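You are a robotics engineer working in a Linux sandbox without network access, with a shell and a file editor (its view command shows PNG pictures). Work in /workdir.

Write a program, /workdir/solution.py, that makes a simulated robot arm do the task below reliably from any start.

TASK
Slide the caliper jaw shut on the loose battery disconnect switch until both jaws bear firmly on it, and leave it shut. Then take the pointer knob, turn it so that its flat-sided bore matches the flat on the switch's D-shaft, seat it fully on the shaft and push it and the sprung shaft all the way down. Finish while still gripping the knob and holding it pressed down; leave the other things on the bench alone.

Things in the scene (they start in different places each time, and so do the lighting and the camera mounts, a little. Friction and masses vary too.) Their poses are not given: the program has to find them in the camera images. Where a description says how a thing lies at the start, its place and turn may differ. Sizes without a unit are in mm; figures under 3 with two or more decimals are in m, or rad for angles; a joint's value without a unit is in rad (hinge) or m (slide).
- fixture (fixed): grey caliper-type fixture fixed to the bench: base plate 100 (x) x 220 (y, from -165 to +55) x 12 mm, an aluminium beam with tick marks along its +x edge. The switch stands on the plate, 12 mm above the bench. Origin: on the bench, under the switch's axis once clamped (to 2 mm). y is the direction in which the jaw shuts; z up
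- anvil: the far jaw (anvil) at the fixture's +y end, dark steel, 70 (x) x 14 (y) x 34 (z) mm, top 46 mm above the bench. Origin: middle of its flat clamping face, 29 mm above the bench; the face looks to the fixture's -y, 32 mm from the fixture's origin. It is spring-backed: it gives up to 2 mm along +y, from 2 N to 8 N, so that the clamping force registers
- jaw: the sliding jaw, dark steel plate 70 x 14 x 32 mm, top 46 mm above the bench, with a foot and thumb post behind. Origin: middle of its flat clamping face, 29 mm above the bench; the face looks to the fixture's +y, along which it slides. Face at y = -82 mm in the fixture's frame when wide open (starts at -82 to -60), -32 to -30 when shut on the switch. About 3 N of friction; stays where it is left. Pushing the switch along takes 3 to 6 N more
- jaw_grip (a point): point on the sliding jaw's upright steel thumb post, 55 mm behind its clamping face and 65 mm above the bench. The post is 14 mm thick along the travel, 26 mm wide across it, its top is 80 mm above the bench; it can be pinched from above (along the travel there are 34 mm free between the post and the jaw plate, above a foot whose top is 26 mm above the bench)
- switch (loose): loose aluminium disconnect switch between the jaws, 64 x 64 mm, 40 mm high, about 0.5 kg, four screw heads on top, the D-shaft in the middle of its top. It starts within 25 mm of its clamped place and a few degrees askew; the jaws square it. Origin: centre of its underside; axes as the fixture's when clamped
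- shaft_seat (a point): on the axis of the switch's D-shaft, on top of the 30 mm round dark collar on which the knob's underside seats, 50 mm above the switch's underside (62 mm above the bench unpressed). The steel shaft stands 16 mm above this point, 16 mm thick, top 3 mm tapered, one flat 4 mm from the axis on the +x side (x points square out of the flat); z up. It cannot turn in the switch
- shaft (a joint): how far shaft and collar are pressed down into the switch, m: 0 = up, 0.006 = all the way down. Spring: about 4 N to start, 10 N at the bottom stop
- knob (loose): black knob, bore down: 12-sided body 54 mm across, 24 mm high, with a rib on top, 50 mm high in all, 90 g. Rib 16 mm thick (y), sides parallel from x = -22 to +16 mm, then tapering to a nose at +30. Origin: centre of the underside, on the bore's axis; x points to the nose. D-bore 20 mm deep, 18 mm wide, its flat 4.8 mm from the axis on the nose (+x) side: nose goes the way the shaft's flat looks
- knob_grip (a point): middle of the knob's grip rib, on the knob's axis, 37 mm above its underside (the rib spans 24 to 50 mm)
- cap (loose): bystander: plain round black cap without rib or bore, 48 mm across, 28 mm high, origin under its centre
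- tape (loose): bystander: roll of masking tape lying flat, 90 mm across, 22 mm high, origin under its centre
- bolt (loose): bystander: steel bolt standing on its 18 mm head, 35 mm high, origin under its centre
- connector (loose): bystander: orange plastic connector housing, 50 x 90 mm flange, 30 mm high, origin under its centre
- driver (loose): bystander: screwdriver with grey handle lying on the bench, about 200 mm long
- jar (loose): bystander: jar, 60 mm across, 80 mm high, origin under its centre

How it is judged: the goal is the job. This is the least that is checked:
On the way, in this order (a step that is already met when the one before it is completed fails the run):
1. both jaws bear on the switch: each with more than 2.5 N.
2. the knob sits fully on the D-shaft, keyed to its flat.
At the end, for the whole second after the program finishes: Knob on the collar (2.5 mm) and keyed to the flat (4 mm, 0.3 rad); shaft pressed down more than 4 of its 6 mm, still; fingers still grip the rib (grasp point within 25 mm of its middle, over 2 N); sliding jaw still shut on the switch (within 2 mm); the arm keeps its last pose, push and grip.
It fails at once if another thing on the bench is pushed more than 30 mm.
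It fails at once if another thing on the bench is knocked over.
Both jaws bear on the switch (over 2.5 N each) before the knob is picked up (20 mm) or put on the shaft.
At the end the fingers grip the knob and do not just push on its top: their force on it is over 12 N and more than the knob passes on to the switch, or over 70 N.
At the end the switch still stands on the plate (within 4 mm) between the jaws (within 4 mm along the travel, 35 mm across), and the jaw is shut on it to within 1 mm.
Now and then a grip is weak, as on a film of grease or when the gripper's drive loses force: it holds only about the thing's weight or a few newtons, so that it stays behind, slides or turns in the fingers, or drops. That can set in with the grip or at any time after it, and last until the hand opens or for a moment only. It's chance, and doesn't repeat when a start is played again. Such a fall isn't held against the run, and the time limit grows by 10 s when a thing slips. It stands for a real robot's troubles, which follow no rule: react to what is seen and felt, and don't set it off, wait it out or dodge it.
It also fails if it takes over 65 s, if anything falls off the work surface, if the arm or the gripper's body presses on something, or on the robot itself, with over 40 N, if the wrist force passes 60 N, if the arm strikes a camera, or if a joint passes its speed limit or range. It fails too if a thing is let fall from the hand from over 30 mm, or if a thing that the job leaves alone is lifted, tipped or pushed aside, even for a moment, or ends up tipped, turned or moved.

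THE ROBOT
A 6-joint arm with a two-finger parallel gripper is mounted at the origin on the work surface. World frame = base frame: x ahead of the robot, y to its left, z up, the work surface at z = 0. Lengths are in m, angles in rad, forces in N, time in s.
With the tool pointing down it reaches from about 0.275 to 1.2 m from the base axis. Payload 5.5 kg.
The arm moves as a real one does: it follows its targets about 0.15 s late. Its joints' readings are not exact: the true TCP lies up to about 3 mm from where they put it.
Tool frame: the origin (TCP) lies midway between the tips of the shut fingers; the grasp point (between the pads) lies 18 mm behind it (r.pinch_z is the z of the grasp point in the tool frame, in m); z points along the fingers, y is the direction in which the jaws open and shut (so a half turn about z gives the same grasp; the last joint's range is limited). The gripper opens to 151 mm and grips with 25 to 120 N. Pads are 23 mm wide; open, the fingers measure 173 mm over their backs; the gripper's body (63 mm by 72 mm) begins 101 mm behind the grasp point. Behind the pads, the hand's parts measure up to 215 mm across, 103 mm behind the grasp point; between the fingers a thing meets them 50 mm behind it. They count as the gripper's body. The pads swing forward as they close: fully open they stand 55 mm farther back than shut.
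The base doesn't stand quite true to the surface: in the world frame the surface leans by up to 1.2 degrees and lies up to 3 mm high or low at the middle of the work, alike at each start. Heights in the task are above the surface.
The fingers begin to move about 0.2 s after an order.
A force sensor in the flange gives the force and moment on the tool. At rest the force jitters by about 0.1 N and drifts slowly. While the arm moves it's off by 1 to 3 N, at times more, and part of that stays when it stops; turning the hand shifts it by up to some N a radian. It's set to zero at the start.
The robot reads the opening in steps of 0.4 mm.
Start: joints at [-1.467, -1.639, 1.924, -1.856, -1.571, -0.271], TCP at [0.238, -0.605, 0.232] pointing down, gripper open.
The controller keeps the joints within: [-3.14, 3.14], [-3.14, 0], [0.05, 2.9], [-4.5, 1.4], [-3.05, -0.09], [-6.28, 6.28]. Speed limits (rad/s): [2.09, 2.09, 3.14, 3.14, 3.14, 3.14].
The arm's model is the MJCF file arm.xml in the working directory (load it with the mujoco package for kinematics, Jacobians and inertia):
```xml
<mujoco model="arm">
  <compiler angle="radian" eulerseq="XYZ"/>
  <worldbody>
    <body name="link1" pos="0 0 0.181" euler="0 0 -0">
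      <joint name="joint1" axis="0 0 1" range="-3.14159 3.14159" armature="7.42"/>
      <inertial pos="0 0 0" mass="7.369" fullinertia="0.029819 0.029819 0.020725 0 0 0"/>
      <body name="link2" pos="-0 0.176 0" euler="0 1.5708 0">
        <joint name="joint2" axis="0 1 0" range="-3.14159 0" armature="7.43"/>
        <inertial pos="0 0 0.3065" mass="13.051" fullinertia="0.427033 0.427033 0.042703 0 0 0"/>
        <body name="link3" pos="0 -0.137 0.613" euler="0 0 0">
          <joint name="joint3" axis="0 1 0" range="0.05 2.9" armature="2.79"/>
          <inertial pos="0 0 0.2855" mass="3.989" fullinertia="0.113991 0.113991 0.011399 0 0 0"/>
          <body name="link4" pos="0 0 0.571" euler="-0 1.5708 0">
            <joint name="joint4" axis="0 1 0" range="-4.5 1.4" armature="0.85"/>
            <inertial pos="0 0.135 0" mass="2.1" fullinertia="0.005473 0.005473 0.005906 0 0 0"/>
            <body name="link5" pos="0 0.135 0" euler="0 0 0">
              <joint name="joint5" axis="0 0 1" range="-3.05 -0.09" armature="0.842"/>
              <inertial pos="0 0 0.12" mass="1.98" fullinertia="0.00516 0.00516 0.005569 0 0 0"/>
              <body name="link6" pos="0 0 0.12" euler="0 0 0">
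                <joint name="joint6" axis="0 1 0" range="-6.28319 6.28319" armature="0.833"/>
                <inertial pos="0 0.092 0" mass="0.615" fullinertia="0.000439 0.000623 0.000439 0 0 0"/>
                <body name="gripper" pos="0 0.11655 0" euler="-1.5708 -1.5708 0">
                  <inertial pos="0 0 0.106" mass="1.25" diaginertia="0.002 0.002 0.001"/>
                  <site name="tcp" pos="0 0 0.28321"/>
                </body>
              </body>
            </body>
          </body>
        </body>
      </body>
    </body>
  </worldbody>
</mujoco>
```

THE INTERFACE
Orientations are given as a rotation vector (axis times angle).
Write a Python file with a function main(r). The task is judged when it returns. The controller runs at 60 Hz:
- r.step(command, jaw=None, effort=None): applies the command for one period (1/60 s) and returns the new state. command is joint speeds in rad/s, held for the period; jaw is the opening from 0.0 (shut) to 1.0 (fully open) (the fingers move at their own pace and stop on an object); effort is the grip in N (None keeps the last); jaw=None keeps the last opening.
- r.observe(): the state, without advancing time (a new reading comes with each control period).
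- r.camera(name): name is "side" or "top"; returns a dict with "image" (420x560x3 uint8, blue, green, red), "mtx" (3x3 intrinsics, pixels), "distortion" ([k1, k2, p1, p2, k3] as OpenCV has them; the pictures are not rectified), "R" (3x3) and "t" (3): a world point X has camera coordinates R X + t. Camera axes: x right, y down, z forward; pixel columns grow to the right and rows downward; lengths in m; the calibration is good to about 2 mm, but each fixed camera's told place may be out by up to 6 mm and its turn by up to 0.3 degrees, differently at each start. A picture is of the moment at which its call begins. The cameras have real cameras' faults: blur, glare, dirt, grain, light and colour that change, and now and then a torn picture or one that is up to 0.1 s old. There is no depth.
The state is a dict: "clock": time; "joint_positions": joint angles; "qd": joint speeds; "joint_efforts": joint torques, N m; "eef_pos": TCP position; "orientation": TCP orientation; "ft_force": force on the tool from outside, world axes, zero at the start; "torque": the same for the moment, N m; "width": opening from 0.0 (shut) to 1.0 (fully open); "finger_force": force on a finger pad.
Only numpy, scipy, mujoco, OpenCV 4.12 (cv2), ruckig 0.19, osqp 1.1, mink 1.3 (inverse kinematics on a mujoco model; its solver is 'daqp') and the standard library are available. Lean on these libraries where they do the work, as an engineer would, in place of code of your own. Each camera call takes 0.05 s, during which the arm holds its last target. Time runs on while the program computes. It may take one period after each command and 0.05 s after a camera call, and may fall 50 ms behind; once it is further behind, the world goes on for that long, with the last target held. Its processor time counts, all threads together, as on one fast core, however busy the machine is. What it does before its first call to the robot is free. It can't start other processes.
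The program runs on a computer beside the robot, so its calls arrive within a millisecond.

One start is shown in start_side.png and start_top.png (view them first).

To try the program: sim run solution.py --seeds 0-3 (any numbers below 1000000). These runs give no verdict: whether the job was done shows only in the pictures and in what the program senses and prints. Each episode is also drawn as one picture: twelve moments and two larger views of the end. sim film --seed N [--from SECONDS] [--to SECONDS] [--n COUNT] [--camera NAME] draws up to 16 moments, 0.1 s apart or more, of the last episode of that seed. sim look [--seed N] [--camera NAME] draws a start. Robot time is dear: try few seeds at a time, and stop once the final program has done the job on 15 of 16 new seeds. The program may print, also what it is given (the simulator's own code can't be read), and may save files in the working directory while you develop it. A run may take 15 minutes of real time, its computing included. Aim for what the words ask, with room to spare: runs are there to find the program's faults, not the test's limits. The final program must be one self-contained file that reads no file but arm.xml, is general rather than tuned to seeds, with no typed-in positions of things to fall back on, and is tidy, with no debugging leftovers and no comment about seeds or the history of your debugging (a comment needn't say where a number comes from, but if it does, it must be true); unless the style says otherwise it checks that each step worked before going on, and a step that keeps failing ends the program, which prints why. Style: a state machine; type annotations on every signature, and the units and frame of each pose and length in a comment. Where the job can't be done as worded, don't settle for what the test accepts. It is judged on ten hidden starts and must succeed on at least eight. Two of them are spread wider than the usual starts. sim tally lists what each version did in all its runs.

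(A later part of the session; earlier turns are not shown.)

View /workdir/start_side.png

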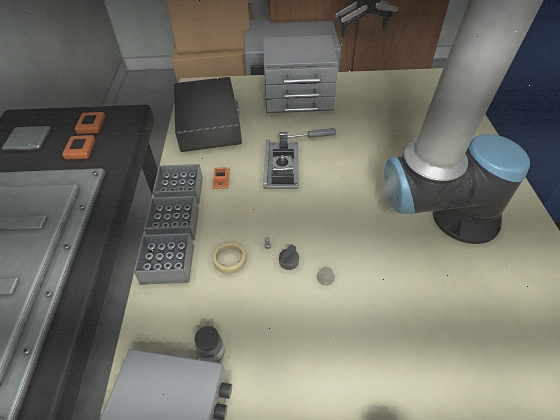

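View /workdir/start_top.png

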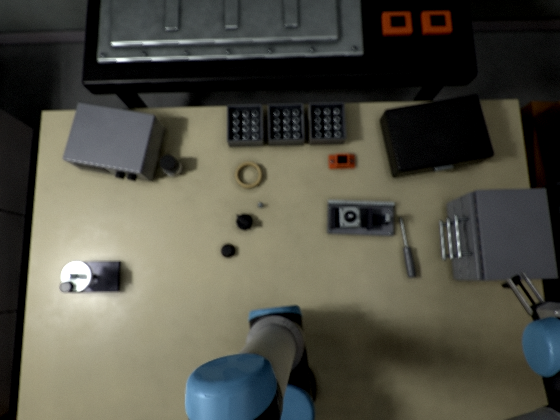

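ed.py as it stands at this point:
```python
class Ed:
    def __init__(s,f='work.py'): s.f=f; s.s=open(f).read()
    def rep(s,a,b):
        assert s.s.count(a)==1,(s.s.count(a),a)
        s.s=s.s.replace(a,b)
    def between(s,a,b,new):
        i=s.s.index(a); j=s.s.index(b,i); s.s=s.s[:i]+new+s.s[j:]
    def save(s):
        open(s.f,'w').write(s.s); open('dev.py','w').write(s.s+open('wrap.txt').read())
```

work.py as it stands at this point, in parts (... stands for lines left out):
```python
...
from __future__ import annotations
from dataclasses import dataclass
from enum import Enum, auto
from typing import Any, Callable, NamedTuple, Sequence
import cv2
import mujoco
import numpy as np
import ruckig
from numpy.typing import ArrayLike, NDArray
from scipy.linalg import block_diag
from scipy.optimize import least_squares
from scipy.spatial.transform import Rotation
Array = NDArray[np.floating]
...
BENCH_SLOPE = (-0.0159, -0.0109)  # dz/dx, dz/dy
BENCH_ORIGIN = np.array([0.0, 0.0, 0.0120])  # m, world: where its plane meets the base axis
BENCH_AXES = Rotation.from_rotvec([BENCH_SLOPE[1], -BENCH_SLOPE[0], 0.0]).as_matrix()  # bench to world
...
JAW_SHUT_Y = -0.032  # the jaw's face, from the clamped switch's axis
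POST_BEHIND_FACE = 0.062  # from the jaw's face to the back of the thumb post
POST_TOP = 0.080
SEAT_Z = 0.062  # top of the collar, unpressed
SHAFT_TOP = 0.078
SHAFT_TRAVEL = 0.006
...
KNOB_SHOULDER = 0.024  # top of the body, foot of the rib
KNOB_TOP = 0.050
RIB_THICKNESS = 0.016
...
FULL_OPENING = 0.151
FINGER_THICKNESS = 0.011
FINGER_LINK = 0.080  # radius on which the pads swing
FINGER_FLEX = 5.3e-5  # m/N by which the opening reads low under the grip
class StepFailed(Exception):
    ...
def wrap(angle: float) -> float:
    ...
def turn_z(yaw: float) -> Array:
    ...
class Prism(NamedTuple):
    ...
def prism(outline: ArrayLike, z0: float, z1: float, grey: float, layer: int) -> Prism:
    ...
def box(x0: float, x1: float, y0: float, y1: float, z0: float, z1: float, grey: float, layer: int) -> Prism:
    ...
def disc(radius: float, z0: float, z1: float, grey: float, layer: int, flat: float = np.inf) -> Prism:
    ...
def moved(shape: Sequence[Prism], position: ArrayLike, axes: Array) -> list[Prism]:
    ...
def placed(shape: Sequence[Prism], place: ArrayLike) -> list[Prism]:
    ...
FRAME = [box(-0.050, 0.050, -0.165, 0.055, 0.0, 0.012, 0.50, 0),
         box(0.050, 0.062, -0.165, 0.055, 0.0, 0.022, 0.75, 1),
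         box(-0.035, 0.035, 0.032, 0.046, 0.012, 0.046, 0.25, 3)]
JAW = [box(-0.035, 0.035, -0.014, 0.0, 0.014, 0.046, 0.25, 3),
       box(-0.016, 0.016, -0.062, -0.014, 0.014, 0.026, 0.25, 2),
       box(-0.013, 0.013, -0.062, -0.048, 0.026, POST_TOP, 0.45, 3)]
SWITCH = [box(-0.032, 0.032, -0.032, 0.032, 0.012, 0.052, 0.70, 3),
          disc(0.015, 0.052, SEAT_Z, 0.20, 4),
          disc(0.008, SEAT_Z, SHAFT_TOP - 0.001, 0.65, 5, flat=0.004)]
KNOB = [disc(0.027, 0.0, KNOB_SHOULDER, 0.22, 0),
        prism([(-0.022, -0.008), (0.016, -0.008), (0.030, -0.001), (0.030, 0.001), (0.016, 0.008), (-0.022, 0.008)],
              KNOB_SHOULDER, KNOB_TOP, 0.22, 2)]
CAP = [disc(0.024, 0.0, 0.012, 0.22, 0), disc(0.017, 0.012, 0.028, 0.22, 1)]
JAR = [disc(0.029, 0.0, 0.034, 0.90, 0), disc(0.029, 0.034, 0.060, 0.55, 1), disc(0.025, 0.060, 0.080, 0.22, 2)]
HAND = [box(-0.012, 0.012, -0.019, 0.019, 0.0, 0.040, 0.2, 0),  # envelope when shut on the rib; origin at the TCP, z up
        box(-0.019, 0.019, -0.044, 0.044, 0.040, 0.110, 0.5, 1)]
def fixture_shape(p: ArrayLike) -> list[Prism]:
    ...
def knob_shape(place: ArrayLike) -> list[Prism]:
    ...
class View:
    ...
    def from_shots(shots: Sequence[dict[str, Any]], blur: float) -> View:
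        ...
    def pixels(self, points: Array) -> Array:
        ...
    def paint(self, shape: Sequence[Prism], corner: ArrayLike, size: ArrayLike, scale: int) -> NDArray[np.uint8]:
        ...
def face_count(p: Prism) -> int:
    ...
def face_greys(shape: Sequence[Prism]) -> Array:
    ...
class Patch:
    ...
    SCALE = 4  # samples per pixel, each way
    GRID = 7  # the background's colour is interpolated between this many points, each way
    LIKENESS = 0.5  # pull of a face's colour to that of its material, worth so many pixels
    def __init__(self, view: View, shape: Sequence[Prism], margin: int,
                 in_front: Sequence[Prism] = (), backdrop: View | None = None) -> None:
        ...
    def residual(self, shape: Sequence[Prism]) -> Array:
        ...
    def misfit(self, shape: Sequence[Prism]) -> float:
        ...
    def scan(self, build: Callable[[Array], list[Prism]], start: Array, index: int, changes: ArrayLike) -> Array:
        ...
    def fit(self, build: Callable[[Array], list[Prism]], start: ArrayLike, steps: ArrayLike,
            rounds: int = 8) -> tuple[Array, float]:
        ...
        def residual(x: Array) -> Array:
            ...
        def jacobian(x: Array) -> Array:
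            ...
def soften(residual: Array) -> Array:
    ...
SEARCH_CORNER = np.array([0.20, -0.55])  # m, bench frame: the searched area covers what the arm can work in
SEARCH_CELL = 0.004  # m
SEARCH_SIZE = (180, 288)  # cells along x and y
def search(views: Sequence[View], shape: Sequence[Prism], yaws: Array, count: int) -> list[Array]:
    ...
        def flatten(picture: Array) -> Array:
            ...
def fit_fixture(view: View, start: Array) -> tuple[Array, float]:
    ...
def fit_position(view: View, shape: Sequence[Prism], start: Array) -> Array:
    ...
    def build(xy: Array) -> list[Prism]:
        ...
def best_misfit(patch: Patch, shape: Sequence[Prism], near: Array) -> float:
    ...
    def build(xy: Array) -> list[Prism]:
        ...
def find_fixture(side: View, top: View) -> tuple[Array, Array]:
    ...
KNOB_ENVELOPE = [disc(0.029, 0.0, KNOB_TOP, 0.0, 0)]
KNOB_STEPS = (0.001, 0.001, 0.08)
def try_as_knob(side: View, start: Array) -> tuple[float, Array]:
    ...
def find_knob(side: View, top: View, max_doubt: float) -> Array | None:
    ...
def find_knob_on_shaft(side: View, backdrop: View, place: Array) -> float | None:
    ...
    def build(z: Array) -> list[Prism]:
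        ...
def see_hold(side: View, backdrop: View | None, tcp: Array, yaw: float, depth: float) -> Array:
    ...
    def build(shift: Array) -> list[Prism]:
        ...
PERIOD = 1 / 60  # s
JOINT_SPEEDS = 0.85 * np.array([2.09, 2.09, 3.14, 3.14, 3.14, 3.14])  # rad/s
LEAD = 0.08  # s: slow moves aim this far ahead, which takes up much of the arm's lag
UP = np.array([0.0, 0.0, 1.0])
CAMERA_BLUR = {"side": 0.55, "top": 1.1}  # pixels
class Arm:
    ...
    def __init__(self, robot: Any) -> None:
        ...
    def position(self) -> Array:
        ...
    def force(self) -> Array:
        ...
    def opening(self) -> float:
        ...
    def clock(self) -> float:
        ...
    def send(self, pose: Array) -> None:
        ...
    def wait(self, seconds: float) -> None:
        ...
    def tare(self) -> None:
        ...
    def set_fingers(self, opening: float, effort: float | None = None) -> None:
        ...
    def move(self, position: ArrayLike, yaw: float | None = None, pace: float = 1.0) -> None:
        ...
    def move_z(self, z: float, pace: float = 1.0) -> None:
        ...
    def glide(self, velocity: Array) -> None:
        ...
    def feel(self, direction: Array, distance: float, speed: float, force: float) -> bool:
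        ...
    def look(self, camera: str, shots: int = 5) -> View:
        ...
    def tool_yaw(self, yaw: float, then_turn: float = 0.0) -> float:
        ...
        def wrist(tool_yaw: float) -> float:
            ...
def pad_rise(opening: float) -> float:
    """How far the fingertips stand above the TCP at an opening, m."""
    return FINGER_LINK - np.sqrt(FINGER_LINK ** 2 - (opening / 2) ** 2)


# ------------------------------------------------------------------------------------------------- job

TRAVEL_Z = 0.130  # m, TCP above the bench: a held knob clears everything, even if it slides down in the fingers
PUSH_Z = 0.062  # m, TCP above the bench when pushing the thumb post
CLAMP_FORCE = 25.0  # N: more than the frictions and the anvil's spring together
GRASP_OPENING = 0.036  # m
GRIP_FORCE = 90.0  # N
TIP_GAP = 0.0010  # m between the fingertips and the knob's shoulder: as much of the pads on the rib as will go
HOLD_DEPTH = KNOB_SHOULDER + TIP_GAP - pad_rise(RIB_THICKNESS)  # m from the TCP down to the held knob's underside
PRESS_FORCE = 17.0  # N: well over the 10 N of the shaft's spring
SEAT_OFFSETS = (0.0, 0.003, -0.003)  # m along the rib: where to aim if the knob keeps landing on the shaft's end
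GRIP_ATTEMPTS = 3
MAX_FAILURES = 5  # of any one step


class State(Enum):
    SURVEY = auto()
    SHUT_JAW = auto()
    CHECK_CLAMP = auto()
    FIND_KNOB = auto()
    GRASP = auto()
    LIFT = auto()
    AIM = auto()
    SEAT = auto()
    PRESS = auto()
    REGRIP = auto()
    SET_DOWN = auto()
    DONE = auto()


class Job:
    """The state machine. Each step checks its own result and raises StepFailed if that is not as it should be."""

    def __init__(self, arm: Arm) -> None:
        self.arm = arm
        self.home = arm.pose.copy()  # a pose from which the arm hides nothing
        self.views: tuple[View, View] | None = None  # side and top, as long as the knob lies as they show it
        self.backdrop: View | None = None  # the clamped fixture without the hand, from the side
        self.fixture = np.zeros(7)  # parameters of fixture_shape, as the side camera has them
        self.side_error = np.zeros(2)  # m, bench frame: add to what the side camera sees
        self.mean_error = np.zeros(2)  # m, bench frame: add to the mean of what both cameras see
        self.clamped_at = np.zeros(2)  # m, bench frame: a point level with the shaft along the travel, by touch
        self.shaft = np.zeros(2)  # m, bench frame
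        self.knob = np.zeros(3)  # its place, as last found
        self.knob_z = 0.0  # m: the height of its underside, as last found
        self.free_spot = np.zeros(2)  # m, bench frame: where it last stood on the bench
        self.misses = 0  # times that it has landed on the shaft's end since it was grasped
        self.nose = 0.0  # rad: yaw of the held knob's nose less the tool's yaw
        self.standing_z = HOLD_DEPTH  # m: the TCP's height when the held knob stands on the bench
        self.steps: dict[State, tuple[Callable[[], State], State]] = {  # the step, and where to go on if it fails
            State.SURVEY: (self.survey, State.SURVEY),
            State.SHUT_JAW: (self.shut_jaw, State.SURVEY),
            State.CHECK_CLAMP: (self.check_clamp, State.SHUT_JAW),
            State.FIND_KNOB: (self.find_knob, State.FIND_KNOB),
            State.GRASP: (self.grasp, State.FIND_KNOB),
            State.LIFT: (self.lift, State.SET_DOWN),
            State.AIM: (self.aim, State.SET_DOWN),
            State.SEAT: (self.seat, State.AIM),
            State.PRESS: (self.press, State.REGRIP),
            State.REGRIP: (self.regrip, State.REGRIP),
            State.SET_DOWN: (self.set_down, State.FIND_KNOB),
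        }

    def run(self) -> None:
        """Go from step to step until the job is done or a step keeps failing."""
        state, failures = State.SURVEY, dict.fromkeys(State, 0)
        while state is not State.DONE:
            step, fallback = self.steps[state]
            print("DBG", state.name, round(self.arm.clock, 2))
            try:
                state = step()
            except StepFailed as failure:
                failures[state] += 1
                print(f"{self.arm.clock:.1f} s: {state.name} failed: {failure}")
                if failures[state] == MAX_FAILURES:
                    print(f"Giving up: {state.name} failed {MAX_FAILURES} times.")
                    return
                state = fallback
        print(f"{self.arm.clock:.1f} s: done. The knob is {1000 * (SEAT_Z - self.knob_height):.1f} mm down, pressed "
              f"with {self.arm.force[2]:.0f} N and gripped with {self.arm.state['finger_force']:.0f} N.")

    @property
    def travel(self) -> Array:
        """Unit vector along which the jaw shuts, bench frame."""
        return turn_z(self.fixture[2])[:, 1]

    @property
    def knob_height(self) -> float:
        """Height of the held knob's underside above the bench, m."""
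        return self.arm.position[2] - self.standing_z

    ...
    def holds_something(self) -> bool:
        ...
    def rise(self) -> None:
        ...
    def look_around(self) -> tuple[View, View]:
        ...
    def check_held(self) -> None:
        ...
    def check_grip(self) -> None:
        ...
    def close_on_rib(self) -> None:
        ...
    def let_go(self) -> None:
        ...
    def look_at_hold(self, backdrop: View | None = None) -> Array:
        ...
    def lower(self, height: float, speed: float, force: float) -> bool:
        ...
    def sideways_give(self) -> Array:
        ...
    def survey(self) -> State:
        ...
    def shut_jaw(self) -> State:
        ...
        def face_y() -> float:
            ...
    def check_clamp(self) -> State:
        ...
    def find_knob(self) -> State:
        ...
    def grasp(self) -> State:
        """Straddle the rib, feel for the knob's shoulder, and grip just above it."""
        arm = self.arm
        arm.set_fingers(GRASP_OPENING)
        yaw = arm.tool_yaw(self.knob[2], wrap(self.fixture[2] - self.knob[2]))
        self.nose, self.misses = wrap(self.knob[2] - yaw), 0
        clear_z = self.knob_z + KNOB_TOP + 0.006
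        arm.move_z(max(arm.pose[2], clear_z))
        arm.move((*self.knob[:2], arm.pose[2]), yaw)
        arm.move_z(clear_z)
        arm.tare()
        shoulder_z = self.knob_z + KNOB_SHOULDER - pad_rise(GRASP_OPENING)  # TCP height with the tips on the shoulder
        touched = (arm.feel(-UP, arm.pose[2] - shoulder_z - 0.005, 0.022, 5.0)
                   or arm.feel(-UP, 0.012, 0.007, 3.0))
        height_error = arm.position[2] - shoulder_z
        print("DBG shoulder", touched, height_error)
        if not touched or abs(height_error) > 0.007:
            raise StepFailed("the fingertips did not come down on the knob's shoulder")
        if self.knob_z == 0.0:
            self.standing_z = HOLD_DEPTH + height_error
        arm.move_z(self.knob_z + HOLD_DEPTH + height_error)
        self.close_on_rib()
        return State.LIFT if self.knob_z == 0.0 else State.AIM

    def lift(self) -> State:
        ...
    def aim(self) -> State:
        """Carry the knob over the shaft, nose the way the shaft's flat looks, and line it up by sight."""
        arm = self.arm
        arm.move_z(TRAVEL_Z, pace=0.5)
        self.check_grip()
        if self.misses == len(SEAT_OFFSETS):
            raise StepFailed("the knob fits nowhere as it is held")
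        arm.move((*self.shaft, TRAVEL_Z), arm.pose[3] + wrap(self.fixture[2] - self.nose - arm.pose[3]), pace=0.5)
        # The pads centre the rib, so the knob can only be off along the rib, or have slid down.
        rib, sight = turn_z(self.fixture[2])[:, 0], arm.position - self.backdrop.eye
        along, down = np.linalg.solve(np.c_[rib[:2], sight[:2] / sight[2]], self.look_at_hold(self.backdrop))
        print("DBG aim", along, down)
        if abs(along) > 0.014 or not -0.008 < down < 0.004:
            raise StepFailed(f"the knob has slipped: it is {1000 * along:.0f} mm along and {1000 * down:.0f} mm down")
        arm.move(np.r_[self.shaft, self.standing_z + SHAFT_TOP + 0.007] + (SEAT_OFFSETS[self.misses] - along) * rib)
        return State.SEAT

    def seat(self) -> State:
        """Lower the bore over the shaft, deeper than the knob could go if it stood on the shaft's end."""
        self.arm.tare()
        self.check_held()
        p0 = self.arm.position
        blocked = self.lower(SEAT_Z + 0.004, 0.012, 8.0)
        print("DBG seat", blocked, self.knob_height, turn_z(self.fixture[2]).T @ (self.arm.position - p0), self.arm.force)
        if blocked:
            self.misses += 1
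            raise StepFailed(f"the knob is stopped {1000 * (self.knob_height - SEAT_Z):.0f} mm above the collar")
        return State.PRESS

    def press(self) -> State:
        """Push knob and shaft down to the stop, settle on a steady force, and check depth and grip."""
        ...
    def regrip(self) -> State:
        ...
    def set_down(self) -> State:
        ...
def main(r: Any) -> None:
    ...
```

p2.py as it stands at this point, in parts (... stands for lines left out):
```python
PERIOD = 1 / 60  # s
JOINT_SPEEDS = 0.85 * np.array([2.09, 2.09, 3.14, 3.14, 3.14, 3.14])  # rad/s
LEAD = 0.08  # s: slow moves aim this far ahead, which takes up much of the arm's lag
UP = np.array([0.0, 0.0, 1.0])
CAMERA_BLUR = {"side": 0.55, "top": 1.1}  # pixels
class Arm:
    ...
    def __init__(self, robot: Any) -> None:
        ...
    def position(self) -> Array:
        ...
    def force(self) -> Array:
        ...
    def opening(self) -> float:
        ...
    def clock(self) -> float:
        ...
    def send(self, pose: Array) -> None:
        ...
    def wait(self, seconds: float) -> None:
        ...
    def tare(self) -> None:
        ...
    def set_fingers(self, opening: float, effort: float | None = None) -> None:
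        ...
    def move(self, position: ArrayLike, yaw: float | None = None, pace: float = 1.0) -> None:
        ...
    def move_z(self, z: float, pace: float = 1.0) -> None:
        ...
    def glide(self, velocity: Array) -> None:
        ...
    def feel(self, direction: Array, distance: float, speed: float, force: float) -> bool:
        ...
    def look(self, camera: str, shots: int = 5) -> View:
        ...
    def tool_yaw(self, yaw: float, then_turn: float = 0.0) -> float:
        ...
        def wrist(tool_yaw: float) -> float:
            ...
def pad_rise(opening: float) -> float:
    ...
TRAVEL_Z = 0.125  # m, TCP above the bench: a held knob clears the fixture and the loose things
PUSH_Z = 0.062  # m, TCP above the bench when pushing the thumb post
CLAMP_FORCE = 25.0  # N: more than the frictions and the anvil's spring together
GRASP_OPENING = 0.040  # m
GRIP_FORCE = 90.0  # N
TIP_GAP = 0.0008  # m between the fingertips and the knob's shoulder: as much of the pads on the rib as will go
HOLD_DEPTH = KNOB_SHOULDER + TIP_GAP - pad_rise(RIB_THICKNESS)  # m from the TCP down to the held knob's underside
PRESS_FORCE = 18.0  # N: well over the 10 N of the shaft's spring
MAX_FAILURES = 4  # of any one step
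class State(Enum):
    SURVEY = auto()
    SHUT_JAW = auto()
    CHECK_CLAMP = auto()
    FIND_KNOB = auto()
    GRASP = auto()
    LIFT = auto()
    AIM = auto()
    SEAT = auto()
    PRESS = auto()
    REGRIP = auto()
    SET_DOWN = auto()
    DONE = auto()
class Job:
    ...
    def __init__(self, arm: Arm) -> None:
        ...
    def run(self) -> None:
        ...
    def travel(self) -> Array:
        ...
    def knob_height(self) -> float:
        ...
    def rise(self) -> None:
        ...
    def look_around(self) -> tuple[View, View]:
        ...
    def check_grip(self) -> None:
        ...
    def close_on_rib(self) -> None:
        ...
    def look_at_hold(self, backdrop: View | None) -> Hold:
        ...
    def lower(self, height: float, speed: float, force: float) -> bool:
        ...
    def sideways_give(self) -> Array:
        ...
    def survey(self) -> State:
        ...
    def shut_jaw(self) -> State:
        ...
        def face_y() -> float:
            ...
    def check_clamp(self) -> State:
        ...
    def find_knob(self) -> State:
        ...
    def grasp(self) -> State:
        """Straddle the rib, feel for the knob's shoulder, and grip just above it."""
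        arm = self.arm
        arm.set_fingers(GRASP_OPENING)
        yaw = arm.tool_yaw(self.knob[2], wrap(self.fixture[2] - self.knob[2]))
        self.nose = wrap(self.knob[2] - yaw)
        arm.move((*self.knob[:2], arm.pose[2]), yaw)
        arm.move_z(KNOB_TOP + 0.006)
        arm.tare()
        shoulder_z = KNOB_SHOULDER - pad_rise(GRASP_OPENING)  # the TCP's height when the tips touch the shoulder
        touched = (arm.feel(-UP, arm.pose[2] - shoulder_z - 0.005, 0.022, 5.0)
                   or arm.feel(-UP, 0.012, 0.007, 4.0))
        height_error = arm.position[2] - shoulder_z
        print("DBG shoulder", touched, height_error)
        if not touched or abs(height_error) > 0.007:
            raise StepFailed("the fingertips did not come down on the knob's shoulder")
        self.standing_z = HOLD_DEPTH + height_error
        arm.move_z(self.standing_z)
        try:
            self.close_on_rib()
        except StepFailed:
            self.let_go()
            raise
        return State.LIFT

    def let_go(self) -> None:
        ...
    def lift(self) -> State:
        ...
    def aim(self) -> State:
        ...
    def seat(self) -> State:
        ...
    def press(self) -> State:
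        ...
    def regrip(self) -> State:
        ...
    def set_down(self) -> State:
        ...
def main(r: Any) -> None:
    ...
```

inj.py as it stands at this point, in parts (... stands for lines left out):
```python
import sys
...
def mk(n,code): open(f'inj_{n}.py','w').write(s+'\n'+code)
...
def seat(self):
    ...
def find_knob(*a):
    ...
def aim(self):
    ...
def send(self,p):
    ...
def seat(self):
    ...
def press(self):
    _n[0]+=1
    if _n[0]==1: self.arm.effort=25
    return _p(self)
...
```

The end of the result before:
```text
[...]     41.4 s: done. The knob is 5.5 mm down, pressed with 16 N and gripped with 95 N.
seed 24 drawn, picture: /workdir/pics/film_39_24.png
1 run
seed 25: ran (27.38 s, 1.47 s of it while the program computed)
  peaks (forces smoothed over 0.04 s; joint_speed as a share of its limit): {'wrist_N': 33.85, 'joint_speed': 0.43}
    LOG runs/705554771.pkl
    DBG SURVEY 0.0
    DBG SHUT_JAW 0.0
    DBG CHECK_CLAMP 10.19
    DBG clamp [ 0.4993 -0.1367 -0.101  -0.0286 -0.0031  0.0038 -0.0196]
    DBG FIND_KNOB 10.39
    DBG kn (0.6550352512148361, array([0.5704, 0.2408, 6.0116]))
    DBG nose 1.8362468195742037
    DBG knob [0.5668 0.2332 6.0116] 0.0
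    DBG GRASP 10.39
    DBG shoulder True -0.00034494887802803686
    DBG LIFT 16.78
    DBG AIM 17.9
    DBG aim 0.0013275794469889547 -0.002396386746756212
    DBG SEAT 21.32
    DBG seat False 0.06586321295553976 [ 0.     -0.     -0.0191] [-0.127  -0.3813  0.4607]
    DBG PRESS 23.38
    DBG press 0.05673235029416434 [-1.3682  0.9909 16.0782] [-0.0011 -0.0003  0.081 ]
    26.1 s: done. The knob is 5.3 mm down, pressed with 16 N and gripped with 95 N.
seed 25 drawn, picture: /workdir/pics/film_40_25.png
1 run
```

```bash
cd /workdir; python - <<'E'
from ed import *
e=Ed()
e.between("SEAT_OFFSETS =","GRIP_ATTEMPTS =",'''# Where to aim in turn if the knob lands on the shaft's end; m, along the fixture's x. A knob held back to front
# also goes on, 3 to 5 mm to -x, so that side is tried only after it has been put down and looked at again.
FIRST_OFFSETS = (0.0, 0.003)
LATER_OFFSETS = (0.0, -0.003, 0.003)
''')
e.rep("        self.misses = 0  # times that it has landed on the shaft's end since it was grasped\n","        self.offsets = list(FIRST_OFFSETS)  # m: those still to be tried\n        self.nose_rechecked = False\n")
e.rep("self.nose, self.misses = wrap(self.knob[2] - yaw), 0","self.nose = wrap(self.knob[2] - yaw)")
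e.rep('''        if self.misses == len(SEAT_OFFSETS):
            raise StepFailed("the knob fits nowhere as it is held")''','''        if not self.offsets:
            self.offsets, self.nose_rechecked = list(LATER_OFFSETS), True
            raise StepFailed("the knob does not fit as it is held")''')
e.rep("SEAT_OFFSETS[self.misses]","self.offsets[0]")
e.rep("rib, sight = turn_z(self.fixture[2])[:, 0], arm.position - self.backdrop.eye","rib, sight = self.across, arm.position - self.backdrop.eye")
e.rep("    @property\n    def knob_height",'''    @property
    def across(self) -> Array:
        """Unit vector out of the shaft's flat, bench frame."""
        return turn_z(self.fixture[2])[:, 0]

    @property
    def knob_height''')
e.rep("        p0 = self.arm.position\n","        start = self.arm.position\n")
e.rep("self.arm.position - p0","self.arm.position - start")
e.rep("            self.misses += 1\n","            self.offsets.pop(0)\n")
e.rep('''above the collar")
''','''above the collar")
        if (self.arm.position - start) @ self.across < -0.0018 and not self.nose_rechecked:
            self.offsets.clear()
            raise StepFailed("the knob slid sideways onto the shaft as it would if held back to front")
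''')
e.between('''        print(f"{self.arm.clock:.1f} s: done.''','''

    @property
    def travel''','''        print(f"{self.arm.clock:.1f} s: done. The knob is at the bottom stop, pressed with {self.arm.force[2]:.0f} N "
              f"and gripped with {self.arm.state['finger_force']:.0f} N.")''')
e.save()
s=open('inj.py').read().replace("    if _n[0]==1: self.arm.effort=25\n    return _p(self)","    s=_p(self)\n    if _n[0]==1: raise StepFailed('injected')\n    return s")
open('inj.py','w').write(s)
E
python inj.py; i=26; for n in c f; do sim run inj_$n.py --seeds $i-$i | grep -v -e 'DBG stop' -e printed -e misfit -e rest -e 'DBG fix' -e 'DBG hold' -e 'DBG shaft'; i=$((i+1)); done
grep -v 'print(.DBG' work.py > solution.py; awk 'length>120{print FILENAME": "FNR}' solution.py; cat solution.py
```

```text
seed 26: ran (56.18 s, 1.97 s of it while the program computed)
  peaks (forces smoothed over 0.04 s; joint_speed as a share of its limit): {'wrist_N': 32.29, 'joint_speed': 0.82}
    LOG runs/908366105.pkl
    DBG SURVEY 0.0
    DBG SHUT_JAW 0.0
    DBG CHECK_CLAMP 9.62
    DBG clamp [ 0.6131 -0.1383  0.156  -0.027   0.0007  0.003  -0.0069]
    DBG FIND_KNOB 9.82
    DBG kn (0.60785070425673, array([0.6279, 0.3094, 0.361 ]))
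    DBG nose 2.2908101863902615
    DBG knob [0.6238 0.3035 3.5013] 0.0
    DBG GRASP 9.82
    DBG shoulder True -0.00019406271436855221
    DBG LIFT 16.41
    DBG AIM 17.52
    DBG aim -0.008230020580881924 -0.00248445772800092
    DBG SEAT 21.98
    DBG seat True 0.07381408267446771 [ 0.0003 -0.0002 -0.0111] [-1.3255  1.2164  8.0079]
    23.4 s: SEAT failed: the knob is stopped 12 mm above the collar
    DBG AIM 23.44
    DBG aim -0.008042779274812435 -0.0028330674864963813
    DBG SEAT 25.24
    DBG seat True 0.07406970965026365 [ 0.0003 -0.0002 -0.0108] [-1.0534  1.2732  8.0916]
    26.7 s: SEAT failed: the knob is stopped 12 mm above the collar
    DBG AIM 26.69
    27.3 s: AIM failed: the knob does not fit as it is held
    DBG SET_DOWN 27.29
    DBG FIND_KNOB 32.92
    DBG kn (0.583508375107298, array([0.62  , 0.3063, 3.3348]))
    DBG nose 3.2115569599710336
    DBG knob [0.6154 0.3006 3.3414] 0.0
    DBG GRASP 36.64
    DBG shoulder True -0.00027516359537622936
    DBG LIFT 44.47
    DBG AIM 45.58
    DBG aim -0.00648872431865227 -0.002015116795531651
    DBG SEAT 50.13
    DBG seat False 0.06585691401523885 [ 0.    -0.    -0.019] [0.1148 0.3894 0.4062]
    DBG PRESS 52.2
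    DBG press 0.05658937844385512 [-1.198   0.7947 16.0281] [ 0.0069 -0.0004  0.0809]
    54.9 s: done. The knob is at the bottom stop, pressed with 16 N and gripped with 95 N.
seed 26 drawn, picture: /workdir/pics/film_41_26.png
1 run
seed 27: ran (21.27 s, 6.6 s of it while the program computed)
  peaks (forces smoothed over 0.04 s; joint_speed as a share of its limit): {'wrist_N': 34.46, 'joint_speed': 0.42}
    LOG runs/1171676463.pkl
    DBG SURVEY 0.0
    DBG SHUT_JAW 0.0
    DBG CHECK_CLAMP 9.67
    DBG clamp [ 0.469  -0.1708 -0.1202 -0.0279 -0.003   0.0027  0.0039]
    DBG FIND_KNOB 9.87
    DBG kn (1.807837295035038, array([0.6237, 0.3353, 0.713 ]))
    DBG kn (3.813852563858372, array([0.4708, 0.2228, 5.8607]))
    DBG kn (1.98064081047473, array([ 0.7394, -0.1806,  1.9924]))
    DBG kn (2.521396299211023, array([0.7325, 0.3535, 1.8233]))
    DBG onshaft [0.07] 0.15116147348989944 0.13295882366030842
    9.9 s: FIND_KNOB failed: the knob is not to be seen standing upright on the bench or on the shaft
    DBG FIND_KNOB 9.87
    DBG kn (1.798363715362573, array([0.6235, 0.3352, 0.7035]))
    DBG kn (3.7642623569064293, array([0.4709, 0.2224, 5.8549]))
    DBG kn (1.9649814088493411, array([ 0.7382, -0.1783,  5.0029]))
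    DBG kn (3.1743747358991468, array([ 0.467 , -0.2256,  2.1021]))
    DBG onshaft [0.078] 0.11210326341605072 0.009455518681128752
    13.7 s: FIND_KNOB failed: the knob is not to be seen standing upright on the bench or on the shaft
    DBG FIND_KNOB 13.67
    DBG kn (1.7296429009047913, array([0.6238, 0.3347, 0.7124]))
    DBG kn (3.7315824857338575, array([0.4708, 0.2227, 5.8608]))
    DBG kn (1.9703623439526714, array([ 0.739 , -0.1803,  1.983 ]))
    DBG kn (2.8970872121682216, array([ 0.4655, -0.2369,  6.2431]))
    DBG onshaft [0.078] 0.11002655487458939 0.008792605089710031
    13.7 s: FIND_KNOB failed: the knob is not to be seen standing upright on the bench or on the shaft
    DBG FIND_KNOB 13.67
    DBG kn (1.7040208009140119, array([0.6239, 0.3354, 0.7335]))
    DBG kn (3.783350749325202, array([0.4709, 0.2224, 5.8569]))
    DBG kn (1.9774130792962201, array([ 0.7361, -0.1784,  4.8496]))
    DBG kn (3.161022263522626, array([ 0.467 , -0.2258,  2.0958]))
    DBG onshaft [0.078] 0.11057242657859757 0.009777885644949639
    13.7 s: FIND_KNOB failed: the knob is not to be seen standing upright on the bench or on the shaft
    DBG FIND_KNOB 13.67
    DBG kn (1.7111256364383187, array([0.6237, 0.3352, 0.7062]))
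    DBG kn (3.7398069824742635, array([0.4709, 0.223 , 5.8717]))
    DBG kn (1.9779418925650367, array([ 0.7384, -0.1786,  5.0108]))
    DBG kn (3.123211727887888, array([ 0.4669, -0.2258,  2.0894]))
    DBG onshaft [0.078] 0.11158504910948253 0.009475691424235058
    13.7 s: FIND_KNOB failed: the knob is not to be seen standing upright on the bench or on the shaft
    Giving up: FIND_KNOB failed 5 times.
seed 27 drawn, picture: /workdir/pics/film_42_27.png
1 run
solution.py: 764
"""Clamp the disconnect switch in the caliper, then key the knob onto its shaft and hold it down.

Units are m, rad, N and s throughout. Frames:
  world    the robot's base frame, in which the robot and the cameras report.
  bench    the world frame leaned and raised so that z = 0 is the bench top. All planning is done here.
  fixture  origin on the bench under the clamped switch, y the way the jaw shuts, x out of the shaft's flat.
  knob     origin in the middle of the underside, x to the nose, z up.
A "place" is (x, y, yaw) on the bench; a tool "pose" is (x, y, z, yaw) of the TCP in the bench frame,
fingers pointing straight at the bench and opening along the y axis of that yaw.

The cameras find things to about a centimetre. The shaft is found more exactly than that: along the jaw's
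travel by where the jaw stops, and across it by seeing the shaft and the held knob with the same camera.
"""
from __future__ import annotations

from dataclasses import dataclass
from enum import Enum, auto
from typing import Any, Callable, NamedTuple, Sequence

import cv2
import mujoco
import numpy as np
import ruckig
from numpy.typing import ArrayLike, NDArray
from scipy.linalg import block_diag
from scipy.optimize import least_squares
from scipy.spatial.transform import Rotation

Array = NDArray[np.floating]

# The bench top in the world frame, measured by touching it with the fingertips.
BENCH_SLOPE = (-0.0159, -0.0109)  # dz/dx, dz/dy
BENCH_ORIGIN = np.array([0.0, 0.0, 0.0120])  # m, world: where its plane meets the base axis
BENCH_AXES = Rotation.from_rotvec([BENCH_SLOPE[1], -BENCH_SLOPE[0], 0.0]).as_matrix()  # bench to world

# Fixture frame, m.
JAW_SHUT_Y = -0.032  # the jaw's face, from the clamped switch's axis
POST_BEHIND_FACE = 0.062  # from the jaw's face to the back of the thumb post
POST_TOP = 0.080
SEAT_Z = 0.062  # top of the collar, unpressed
SHAFT_TOP = 0.078
SHAFT_TRAVEL = 0.006

# Knob frame, m.
KNOB_SHOULDER = 0.024  # top of the body, foot of the rib
KNOB_TOP = 0.050
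RIB_THICKNESS = 0.016

# Gripper, m.
FULL_OPENING = 0.151
FINGER_THICKNESS = 0.011
FINGER_LINK = 0.080  # radius on which the pads swing
FINGER_FLEX = 5.3e-5  # m/N by which the opening reads low under the grip


class StepFailed(Exception):
    """A step's check did not pass; the message says why."""


def wrap(angle: float) -> float:
    """The same angle within -pi..pi, rad."""
    return (angle + np.pi) % (2 * np.pi) - np.pi


def turn_z(yaw: float) -> Array:
    """Rotation matrix of a turn about z by yaw, rad."""
    c, s = np.cos(yaw), np.sin(yaw)
    return np.array([[c, -s, 0.0], [s, c, 0.0], [0.0, 0.0, 1.0]])


# ---------------------------------------------------------------------------------------------- shapes

class Prism(NamedTuple):
    """A convex prism of one material."""
    corners: Array  # (2, n, 3), m: lower and upper ring, anticlockwise seen from above
    grey: float  # rough brightness relative to the bench; prisms of equal grey are of the same material
    layer: int  # higher layers are painted over lower ones


def prism(outline: ArrayLike, z0: float, z1: float, grey: float, layer: int) -> Prism:
    """Extrude an (x, y) outline from z0 to z1, all in m in the thing's own frame."""
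    xy = np.asarray(outline)
    return Prism(np.array([np.c_[xy, np.full(len(xy), z)] for z in (z0, z1)]), grey, layer)


def box(x0: float, x1: float, y0: float, y1: float, z0: float, z1: float, grey: float, layer: int) -> Prism:
    """A box between the given bounds, m."""
    return prism([(x0, y0), (x1, y0), (x1, y1), (x0, y1)], z0, z1, grey, layer)


def disc(radius: float, z0: float, z1: float, grey: float, layer: int, flat: float = np.inf) -> Prism:
    """A 12-sided cylinder about the z axis, cut off at x = flat; m."""
    angles = np.arange(12) * np.pi / 6
    return prism(np.c_[np.minimum(radius * np.cos(angles), flat), radius * np.sin(angles)], z0, z1, grey, layer)


def moved(shape: Sequence[Prism], position: ArrayLike, axes: Array) -> list[Prism]:
    """The shape in a frame in which its own origin is at position (m) and its axes are as given."""
    return [p._replace(corners=p.corners @ axes.T + position) for p in shape]


def placed(shape: Sequence[Prism], place: ArrayLike) -> list[Prism]:
    """The shape standing at place = (x, y, yaw)."""
    return moved(shape, (place[0], place[1], 0.0), turn_z(place[2]))


FRAME = [box(-0.050, 0.050, -0.165, 0.055, 0.0, 0.012, 0.50, 0),
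         box(0.050, 0.062, -0.165, 0.055, 0.0, 0.022, 0.75, 1),
         box(-0.035, 0.035, 0.032, 0.046, 0.012, 0.046, 0.25, 3)]
JAW = [box(-0.035, 0.035, -0.014, 0.0, 0.014, 0.046, 0.25, 3),
       box(-0.016, 0.016, -0.062, -0.014, 0.014, 0.026, 0.25, 2),
       box(-0.013, 0.013, -0.062, -0.048, 0.026, POST_TOP, 0.45, 3)]
SWITCH = [box(-0.032, 0.032, -0.032, 0.032, 0.012, 0.052, 0.70, 3),
          disc(0.015, 0.052, SEAT_Z, 0.20, 4),
          disc(0.008, SEAT_Z, SHAFT_TOP - 0.001, 0.65, 5, flat=0.004)]
KNOB = [disc(0.027, 0.0, KNOB_SHOULDER, 0.22, 0),
        prism([(-0.022, -0.008), (0.016, -0.008), (0.030, -0.001), (0.030, 0.001), (0.016, 0.008), (-0.022, 0.008)],
              KNOB_SHOULDER, KNOB_TOP, 0.22, 2)]
CAP = [disc(0.024, 0.0, 0.012, 0.22, 0), disc(0.017, 0.012, 0.028, 0.22, 1)]
JAR = [disc(0.029, 0.0, 0.034, 0.90, 0), disc(0.029, 0.034, 0.060, 0.55, 1), disc(0.025, 0.060, 0.080, 0.22, 2)]
HAND = [box(-0.012, 0.012, -0.019, 0.019, 0.0, 0.040, 0.2, 0),  # envelope when shut on the rib; origin at the TCP, z up
        box(-0.019, 0.019, -0.044, 0.044, 0.040, 0.110, 0.5, 1)]


def fixture_shape(p: ArrayLike) -> list[Prism]:
    """p: the fixture's place (bench), then the y of the jaw's face and the switch's place (fixture frame)."""
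    return placed(FRAME + placed(JAW, (0.0, p[3], 0.0)) + placed(SWITCH, p[4:7]), p[:3])


def knob_shape(place: ArrayLike) -> list[Prism]:
    """The knob standing at a place on the bench."""
    return placed(KNOB, place)


# ---------------------------------------------------------------------------------------------- vision

@dataclass
class View:
    """An undistorted picture and its camera."""
    image: Array  # square root of the brightness, which plays down shadows against dark things
    projection: Array  # 3x4, bench frame (m) to pixels
    eye: Array  # m, bench frame
    blur: float  # pixels

    @staticmethod
    def from_shots(shots: Sequence[dict[str, Any]], blur: float) -> View:
        """The median of several shots, which sheds grain and torn or stale pictures."""
        shot = shots[-1]
        image = np.sort([s["image"] for s in shots], axis=0)[len(shots) // 2].astype(np.float32)
        image = cv2.GaussianBlur(image, (0, 0), 0.6)  # takes out the camera's edge sharpening
        image = cv2.undistort(np.sqrt(image / 255), shot["mtx"], shot["distortion"])
        axes, offset = shot["R"] @ BENCH_AXES, shot["R"] @ BENCH_ORIGIN + shot["t"]
        return View(image, shot["mtx"] @ np.c_[axes, offset], -axes.T @ offset, blur)

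    def pixels(self, points: Array) -> Array:
        """Where points (..., 3; m, bench frame) appear."""
        h = points @ self.projection[:, :3].T + self.projection[:, 3]
        return h[..., :2] / h[..., 2:]

    def paint(self, shape: Sequence[Prism], corner: ArrayLike, size: ArrayLike, scale: int) -> NDArray[np.uint8]:
        """Number each visible face (0: background) in a window of the picture, magnified by scale."""
        faces = np.zeros((size[1] * scale, size[0] * scale), np.uint8)
        first = np.cumsum([1] + [face_count(p) for p in shape])
        order = [(p.layer, -np.linalg.norm(p.corners[0].mean(0)[:2] - self.eye[:2])) for p in shape]
        for i in sorted(range(len(shape)), key=order.__getitem__):
            rings = np.rint(16 * ((self.pixels(shape[i].corners) - corner + 0.5) * scale - 0.5)).astype(np.int32)
            low, high = rings
            if face_count(shape[i]) == 2:
                cv2.fillConvexPoly(faces, cv2.convexHull(rings.reshape(-1, 2)), int(first[i] + 1), shift=4)
            else:
                for k in range(len(low)):
                    side = np.array([low[k - 1], low[k], high[k], high[k - 1]])
                    if cv2.contourArea(side, oriented=True) < 0:
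                        cv2.fillConvexPoly(faces, side, int(first[i] + 1 + k), shift=4)
            cv2.fillConvexPoly(faces, high, int(first[i]), shift=4)
        return faces


def face_count(p: Prism) -> int:
    """How many colours a prism gets: its top and each side, or all the sides as one if it is round."""
    sides = p.corners.shape[1]
    return 1 + (sides if sides < 12 else 1)


def face_greys(shape: Sequence[Prism]) -> Array:
    """The rough brightness of each face, in the order in which View.paint numbers them."""
    return np.array([p.grey for p in shape for _ in range(face_count(p))])


class Patch:
    """The part of a view around a shape, against which shapes are fitted.

    A shape is judged by painting it, giving its faces and the background the colours that suit the picture
    best, and taking what is left unexplained. Lighting and glare therefore need not be known.
    """
    SCALE = 4  # samples per pixel, each way
    GRID = 7  # the background's colour is interpolated between this many points, each way
    LIKENESS = 0.5  # pull of a face's colour to that of its material, worth so many pixels

    def __init__(self, view: View, shape: Sequence[Prism], margin: int,
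                 in_front: Sequence[Prism] = (), backdrop: View | None = None) -> None:
        """Take the shape and margin pixels more, less what is in front; backdrop shows the place without either."""
        points = view.pixels(np.concatenate([p.corners.reshape(-1, 3) for p in shape]))
        self.view = view
        self.corner = np.maximum(points.min(0).astype(int) - margin, 0)
        self.size = np.minimum(points.max(0).astype(int) + margin + 2, view.image.shape[1::-1]) - self.corner
        if self.size.min() < 2 * margin:
            raise StepFailed("what is looked for is outside the picture")
        (u, v), (w, h) = self.corner, self.size
        covered = (view.paint(shape, self.corner, self.size, 1) > 0).astype(np.uint8)
        self.mask = cv2.dilate(covered, cv2.getStructuringElement(cv2.MORPH_ELLIPSE, (2 * margin + 1,) * 2)) > 0
        self.mask &= view.paint(in_front, self.corner, self.size, 1) == 0
        self.colours = view.image[v:v + h, u:u + w][self.mask].astype(float)
< truncated lines 303-683 >
...ts place, as last found
        self.knob_z = 0.0  # m: the height of its underside, as last found
        self.free_spot = np.zeros(2)  # m, bench frame: where it last stood on the bench
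        self.offsets = list(FIRST_OFFSETS)  # m: those still to be tried
        self.nose_rechecked = False
        self.nose = 0.0  # rad: yaw of the held knob's nose less the tool's yaw
        self.standing_z = HOLD_DEPTH  # m: the TCP's height when the held knob stands on the bench
        self.steps: dict[State, tuple[Callable[[], State], State]] = {  # the step, and where to go on if it fails
            State.SURVEY: (self.survey, State.SURVEY),
            State.SHUT_JAW: (self.shut_jaw, State.SURVEY),
            State.CHECK_CLAMP: (self.check_clamp, State.SHUT_JAW),
            State.FIND_KNOB: (self.find_knob, State.FIND_KNOB),
            State.GRASP: (self.grasp, State.FIND_KNOB),
            State.LIFT: (self.lift, State.SET_DOWN),
            State.AIM: (self.aim, State.SET_DOWN),
            State.SEAT: (self.seat, State.AIM),
            State.PRESS: (self.press, State.REGRIP),
            State.REGRIP: (self.regrip, State.REGRIP),
            State.SET_DOWN: (self.set_down, State.FIND_KNOB),
        }

    def run(self) -> None:
        """Go from step to step until the job is done or a step keeps failing."""
        state, failures = State.SURVEY, dict.fromkeys(State, 0)
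        while state is not State.DONE:
            step, fallback = self.steps[state]
            try:
                state = step()
            except StepFailed as failure:
                failures[state] += 1
                print(f"{self.arm.clock:.1f} s: {state.name} failed: {failure}")
                if failures[state] == MAX_FAILURES:
                    print(f"Giving up: {state.name} failed {MAX_FAILURES} times.")
                    return
                state = fallback
        print(f"{self.arm.clock:.1f} s: done. The knob is at the bottom stop, pressed with {self.arm.force[2]:.0f} N "
              f"and gripped with {self.arm.state['finger_force']:.0f} N.")

    @property
    def travel(self) -> Array:
        """Unit vector along which the jaw shuts, bench frame."""
        return turn_z(self.fixture[2])[:, 1]

    @property
    def across(self) -> Array:
        """Unit vector out of the shaft's flat, bench frame."""
        return turn_z(self.fixture[2])[:, 0]

    @property
    def knob_height(self) -> float:
        """Height of the held knob's underside above the bench, m."""
        return self.arm.position[2] - self.standing_z

    @property
    def holds_something(self) -> bool:
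        """Whether anything keeps the fingers from shutting."""
        return self.arm.opening > RIB_THICKNESS / 2

    def rise(self) -> None:
        """Go up to the travelling height, unless already above it."""
        self.arm.move_z(max(self.arm.pose[2], TRAVEL_Z))

    def look_around(self) -> tuple[View, View]:
        """Side and top views with the arm out of the way."""
        if np.linalg.norm(self.arm.pose[:3] - self.home[:3]) > 0.01:
            self.arm.move_z(self.home[2])
            self.arm.move(self.home[:3])
            self.arm.wait(0.3)
        return self.arm.look("side"), self.arm.look("top")

    def check_held(self) -> None:
        """Fail unless the fingers are shut on something as thick as the rib."""
        if abs(self.arm.opening - RIB_THICKNESS) > 0.002:
            raise StepFailed(f"the fingers stand {1000 * self.arm.opening:.1f} mm apart: they are not full on the rib")

    def check_grip(self) -> None:
        """Fail unless the rib is held with about the force that was ordered."""
        self.check_held()
        if self.arm.state["finger_force"] < 0.85 * GRIP_FORCE:
            raise StepFailed(f"the grip is only {self.arm.state['finger_force']:.0f} N")

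    def close_on_rib(self) -> None:
        """Shut the fingers on the rib; if the grip is poor, open them and try again."""
        for attempt in range(1, GRIP_ATTEMPTS + 1):
            self.arm.set_fingers(0.0, GRIP_FORCE)
            self.arm.wait(0.7)
            try:
                self.check_grip()
                return
            except StepFailed as failure:
                self.let_go()
                if attempt == GRIP_ATTEMPTS:
                    raise
                print(f"{self.arm.clock:.1f} s: gripping again: {failure}")

    def let_go(self) -> None:
        """Open the fingers clear of the rib."""
        self.arm.set_fingers(GRASP_OPENING)
        self.arm.wait(0.5)

    def look_at_hold(self, backdrop: View | None = None) -> Array:
        """The held knob's apparent level shift from where it belongs in the fingers; m, bench frame."""
        self.arm.wait(0.25)
        self.check_held()
        tcp = self.arm.position - np.r_[self.side_error, self.standing_z - HOLD_DEPTH]
        return see_hold(self.arm.look("side", 3), backdrop, tcp, self.arm.pose[3] + self.nose, HOLD_DEPTH)

    def lower(self, height: float, speed: float, force: float) -> bool:
        """Lower the held knob to height (m), yielding sideways; stop and say so if resisted by force (N)."""
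        while self.knob_height > height:
            push = self.arm.force
            if push[2] > force:
                return True
            self.arm.glide(np.r_[self.sideways_give(), -speed / (1 + (np.linalg.norm(push[:2]) / 3.0) ** 2)])
        return False

    def sideways_give(self) -> Array:
        """The (x, y) velocity that relieves a sideways force on the tool; m/s, bench frame."""
        push = self.arm.force[:2]
        return 0.0005 * (push - np.clip(push, -0.7, 0.7))

    def survey(self) -> State:
        """Find the fixture and how far its jaw is open."""
        self.views = self.look_around()
        self.fixture, from_top = find_fixture(*self.views)
        self.side_error = (from_top - self.fixture[:2]) / 2
        self.mean_error = np.zeros(2)
        if np.linalg.norm(self.side_error) > 0.015:
            raise StepFailed("the cameras disagree on where the fixture is")
        return State.SHUT_JAW

    def shut_jaw(self) -> State:
        """Push the thumb post with the shut fingers until the jaw stops hard, and note where it rests."""
        arm, travel = self.arm, self.travel
        origin = np.r_[self.fixture[:2] + self.side_error, 0.0]
        reach = POST_BEHIND_FACE + FINGER_THICKNESS  # from the TCP to the jaw's face

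        def face_y() -> float:
            """The y of the jaw's face while the fingers touch the post; m, fixture frame."""
            return (arm.position - origin) @ travel + reach

        start = origin + travel * (self.fixture[3] - reach - 0.018)
        arm.set_fingers(0.0, GRIP_FORCE)
        arm.move((*start[:2], max(arm.pose[2], TRAVEL_Z)), arm.tool_yaw(self.fixture[2]))
        arm.move_z(POST_TOP + 0.008)
        arm.tare()
        if arm.feel(-UP, arm.pose[2] - PUSH_Z, 0.025, 5.0):
            raise StepFailed("the fingers met something on the way down behind the thumb post")
        arm.feel(travel, JAW_SHUT_Y - 0.008 - face_y(), 0.025, 15.0)
        stopped = arm.feel(travel, 0.022, 0.008, CLAMP_FORCE)
        arm.wait(0.3)
        easing = []  # the anvil's spring may give some way back as the push eases
        for _ in range(60):
            arm.glide(-0.004 * travel)
            easing.append((face_y(), -arm.force @ travel))
        faces, pushes = np.transpose(easing)
        rest = faces[np.argmax(pushes < np.median(pushes[-10:]) + 0.5)]
        self.rise()
        if not stopped or abs(rest - JAW_SHUT_Y) > 0.012:
            raise StepFailed(f"the jaw did not stop on the switch (its face is at y = {1000 * rest:.0f} mm)")
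        self.clamped_at = (origin + travel * (rest - JAW_SHUT_Y))[:2]
        return State.CHECK_CLAMP

    def check_clamp(self) -> State:
        """See that the switch is square between the jaws, and correct the cameras by where it was felt to be."""
        self.arm.wait(0.2)
        self.backdrop = self.arm.look("side")
        seen, _ = fit_fixture(self.backdrop, np.r_[self.fixture[:3], JAW_SHUT_Y, self.fixture[4], 0.0, 0.0])
        jaw_y, _, switch_y, switch_yaw = seen[3:]
        if abs(jaw_y - switch_y - JAW_SHUT_Y) > 0.007 or abs(switch_y) > 0.008 or abs(switch_yaw) > 0.12:
            raise StepFailed(f"the jaw is seen at y = {1000 * jaw_y:.0f} mm and the switch at {1000 * switch_y:.0f} mm, "
                             f"{switch_yaw:.2f} rad askew")
        travel = self.travel[:2]
        shaft = seen[:2] + turn_z(seen[2])[:2, :2] @ seen[4:6]
        correction = travel * ((self.clamped_at - shaft - self.side_error) @ travel)
        self.side_error += correction
        self.mean_error += correction
        self.shaft = shaft + self.side_error
        return State.FIND_KNOB

    def find_knob(self) -> State:
        """Find the knob, in fresh pictures if it may have moved. It may have been dropped onto the shaft."""
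        max_doubt = 1.3 if self.views else 1.0  # until it has been handled, it is sure to stand on the bench
        side, top = self.views or self.look_around()
        self.views = None
        place = find_knob(side, top, max_doubt)
        if place is not None:
            self.knob, self.knob_z = place + np.r_[self.mean_error, 0.0], 0.0
            self.free_spot = self.knob[:2]
        else:
            z = find_knob_on_shaft(side, self.backdrop, np.r_[self.shaft - self.side_error, self.fixture[2]])
            if z is None:
                raise StepFailed("the knob is not to be seen standing upright on the bench or on the shaft")
            self.knob, self.knob_z = np.r_[self.shaft, self.fixture[2]], z
        return State.GRASP

    def grasp(self) -> State:
        """Straddle the rib, feel for the knob's shoulder, and grip just above it."""
        arm = self.arm
        arm.set_fingers(GRASP_OPENING)
        yaw = arm.tool_yaw(self.knob[2], wrap(self.fixture[2] - self.knob[2]))
        self.nose = wrap(self.knob[2] - yaw)
        clear_z = self.knob_z + KNOB_TOP + 0.006
        arm.move_z(max(arm.pose[2], clear_z))
        arm.move((*self.knob[:2], arm.pose[2]), yaw)
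        arm.move_z(clear_z)
        arm.tare()
        shoulder_z = self.knob_z + KNOB_SHOULDER - pad_rise(GRASP_OPENING)  # TCP height with the tips on the shoulder
        touched = (arm.feel(-UP, arm.pose[2] - shoulder_z - 0.005, 0.022, 5.0)
                   or arm.feel(-UP, 0.012, 0.007, 3.0))
        height_error = arm.position[2] - shoulder_z
        if not touched or abs(height_error) > 0.007:
            raise StepFailed("the fingertips did not come down on the knob's shoulder")
        if self.knob_z == 0.0:
            self.standing_z = HOLD_DEPTH + height_error
        arm.move_z(self.knob_z + HOLD_DEPTH + height_error)
        self.close_on_rib()
        return State.LIFT if self.knob_z == 0.0 else State.AIM

    def lift(self) -> State:
        """Raise the knob just off the bench and see that it came with the fingers."""
        before = self.look_at_hold()
        self.arm.move_z(self.standing_z + 0.015, pace=0.5)
        slip = np.linalg.norm(self.look_at_hold() - before)
        self.check_grip()
        if slip > 0.0025:
            raise StepFailed(f"the knob has slipped in the fingers, seemingly by {1000 * slip:.0f} mm")
        return State.AIM

    def aim(self) -> State:
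        """Carry the knob over the shaft, nose the way the shaft's flat looks, and line it up by sight."""
        arm = self.arm
        arm.move_z(TRAVEL_Z, pace=0.5)
        self.check_grip()
        if not self.offsets:
            self.offsets, self.nose_rechecked = list(LATER_OFFSETS), True
            raise StepFailed("the knob does not fit as it is held")
        arm.move((*self.shaft, TRAVEL_Z), arm.pose[3] + wrap(self.fixture[2] - self.nose - arm.pose[3]), pace=0.5)
        # The pads centre the rib, so the knob can only be off along the rib, or have slid down.
        rib, sight = self.across, arm.position - self.backdrop.eye
        along, down = np.linalg.solve(np.c_[rib[:2], sight[:2] / sight[2]], self.look_at_hold(self.backdrop))
        if abs(along) > 0.014 or not -0.008 < down < 0.004:
            raise StepFailed(f"the knob has slipped: it is {1000 * along:.0f} mm along and {1000 * down:.0f} mm down")
        arm.move(np.r_[self.shaft, self.standing_z + SHAFT_TOP + 0.007] + (self.offsets[0] - along) * rib)
        return State.SEAT

    def seat(self) -> State:
        """Lower the bore over the shaft, deeper than the knob could go if it stood on the shaft's end."""
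        self.arm.tare()
        self.check_held()
        start = self.arm.position
        blocked = self.lower(SEAT_Z + 0.004, 0.012, 8.0)
        if blocked:
            self.offsets.pop(0)
            raise StepFailed(f"the knob is stopped {1000 * (self.knob_height - SEAT_Z):.0f} mm above the collar")
        if (self.arm.position - start) @ self.across < -0.0018 and not self.nose_rechecked:
            self.offsets.clear()
            raise StepFailed("the knob slid sideways onto the shaft as it would if held back to front")
        return State.PRESS

    def press(self) -> State:
        """Push knob and shaft down to the stop, settle on a steady force, and check depth and grip."""
        arm = self.arm
        bottom = SEAT_Z - SHAFT_TRAVEL
        self.lower(bottom - 0.005, 0.007, 13.0)
        for _ in range(60):
            arm.glide(np.r_[self.sideways_give(), 0.0002 * (arm.force[2] - PRESS_FORCE)])
        arm.wait(0.2)
        self.check_grip()
        if abs(self.knob_height - bottom) > 0.003 or abs(arm.force[2] - PRESS_FORCE) > 4.0:
            raise StepFailed(f"{arm.force[2]:.0f} N hold the knob {1000 * (self.knob_height - bottom):+.1f} mm "
                             "from the bottom stop")
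        return State.DONE

    def regrip(self) -> State:
        """Let the shaft up, leave the knob standing on the collar, and take hold of it afresh."""
        self.arm.move_z(self.standing_z + SEAT_Z + 0.001)
        self.let_go()
        self.close_on_rib()
        return State.PRESS

    def set_down(self) -> State:
        """Put the knob back where it stood on the bench, if it is still in the fingers, and let go."""
        arm = self.arm
        carried_off = np.linalg.norm(arm.pose[:2] - self.free_spot) > 0.01
        if self.holds_something and carried_off:
            arm.move_z(TRAVEL_Z, pace=0.5)
            arm.move((*self.free_spot, TRAVEL_Z), pace=0.5)
        if self.holds_something:
            arm.move_z(min(arm.pose[2], self.standing_z + KNOB_TOP - KNOB_SHOULDER), pace=0.5)
            arm.tare()
            arm.feel(-UP, arm.pose[2] - self.standing_z + 0.001, 0.012, 5.0)
        as_it_stood = self.holds_something and not carried_off
        self.let_go()
        return State.GRASP if as_it_stood else State.FIND_KNOB


def main(r: Any) -> None:
    """Do the job with the robot r."""
    cv2.setNumThreads(1)
    Job(Arm(r)).run()
```

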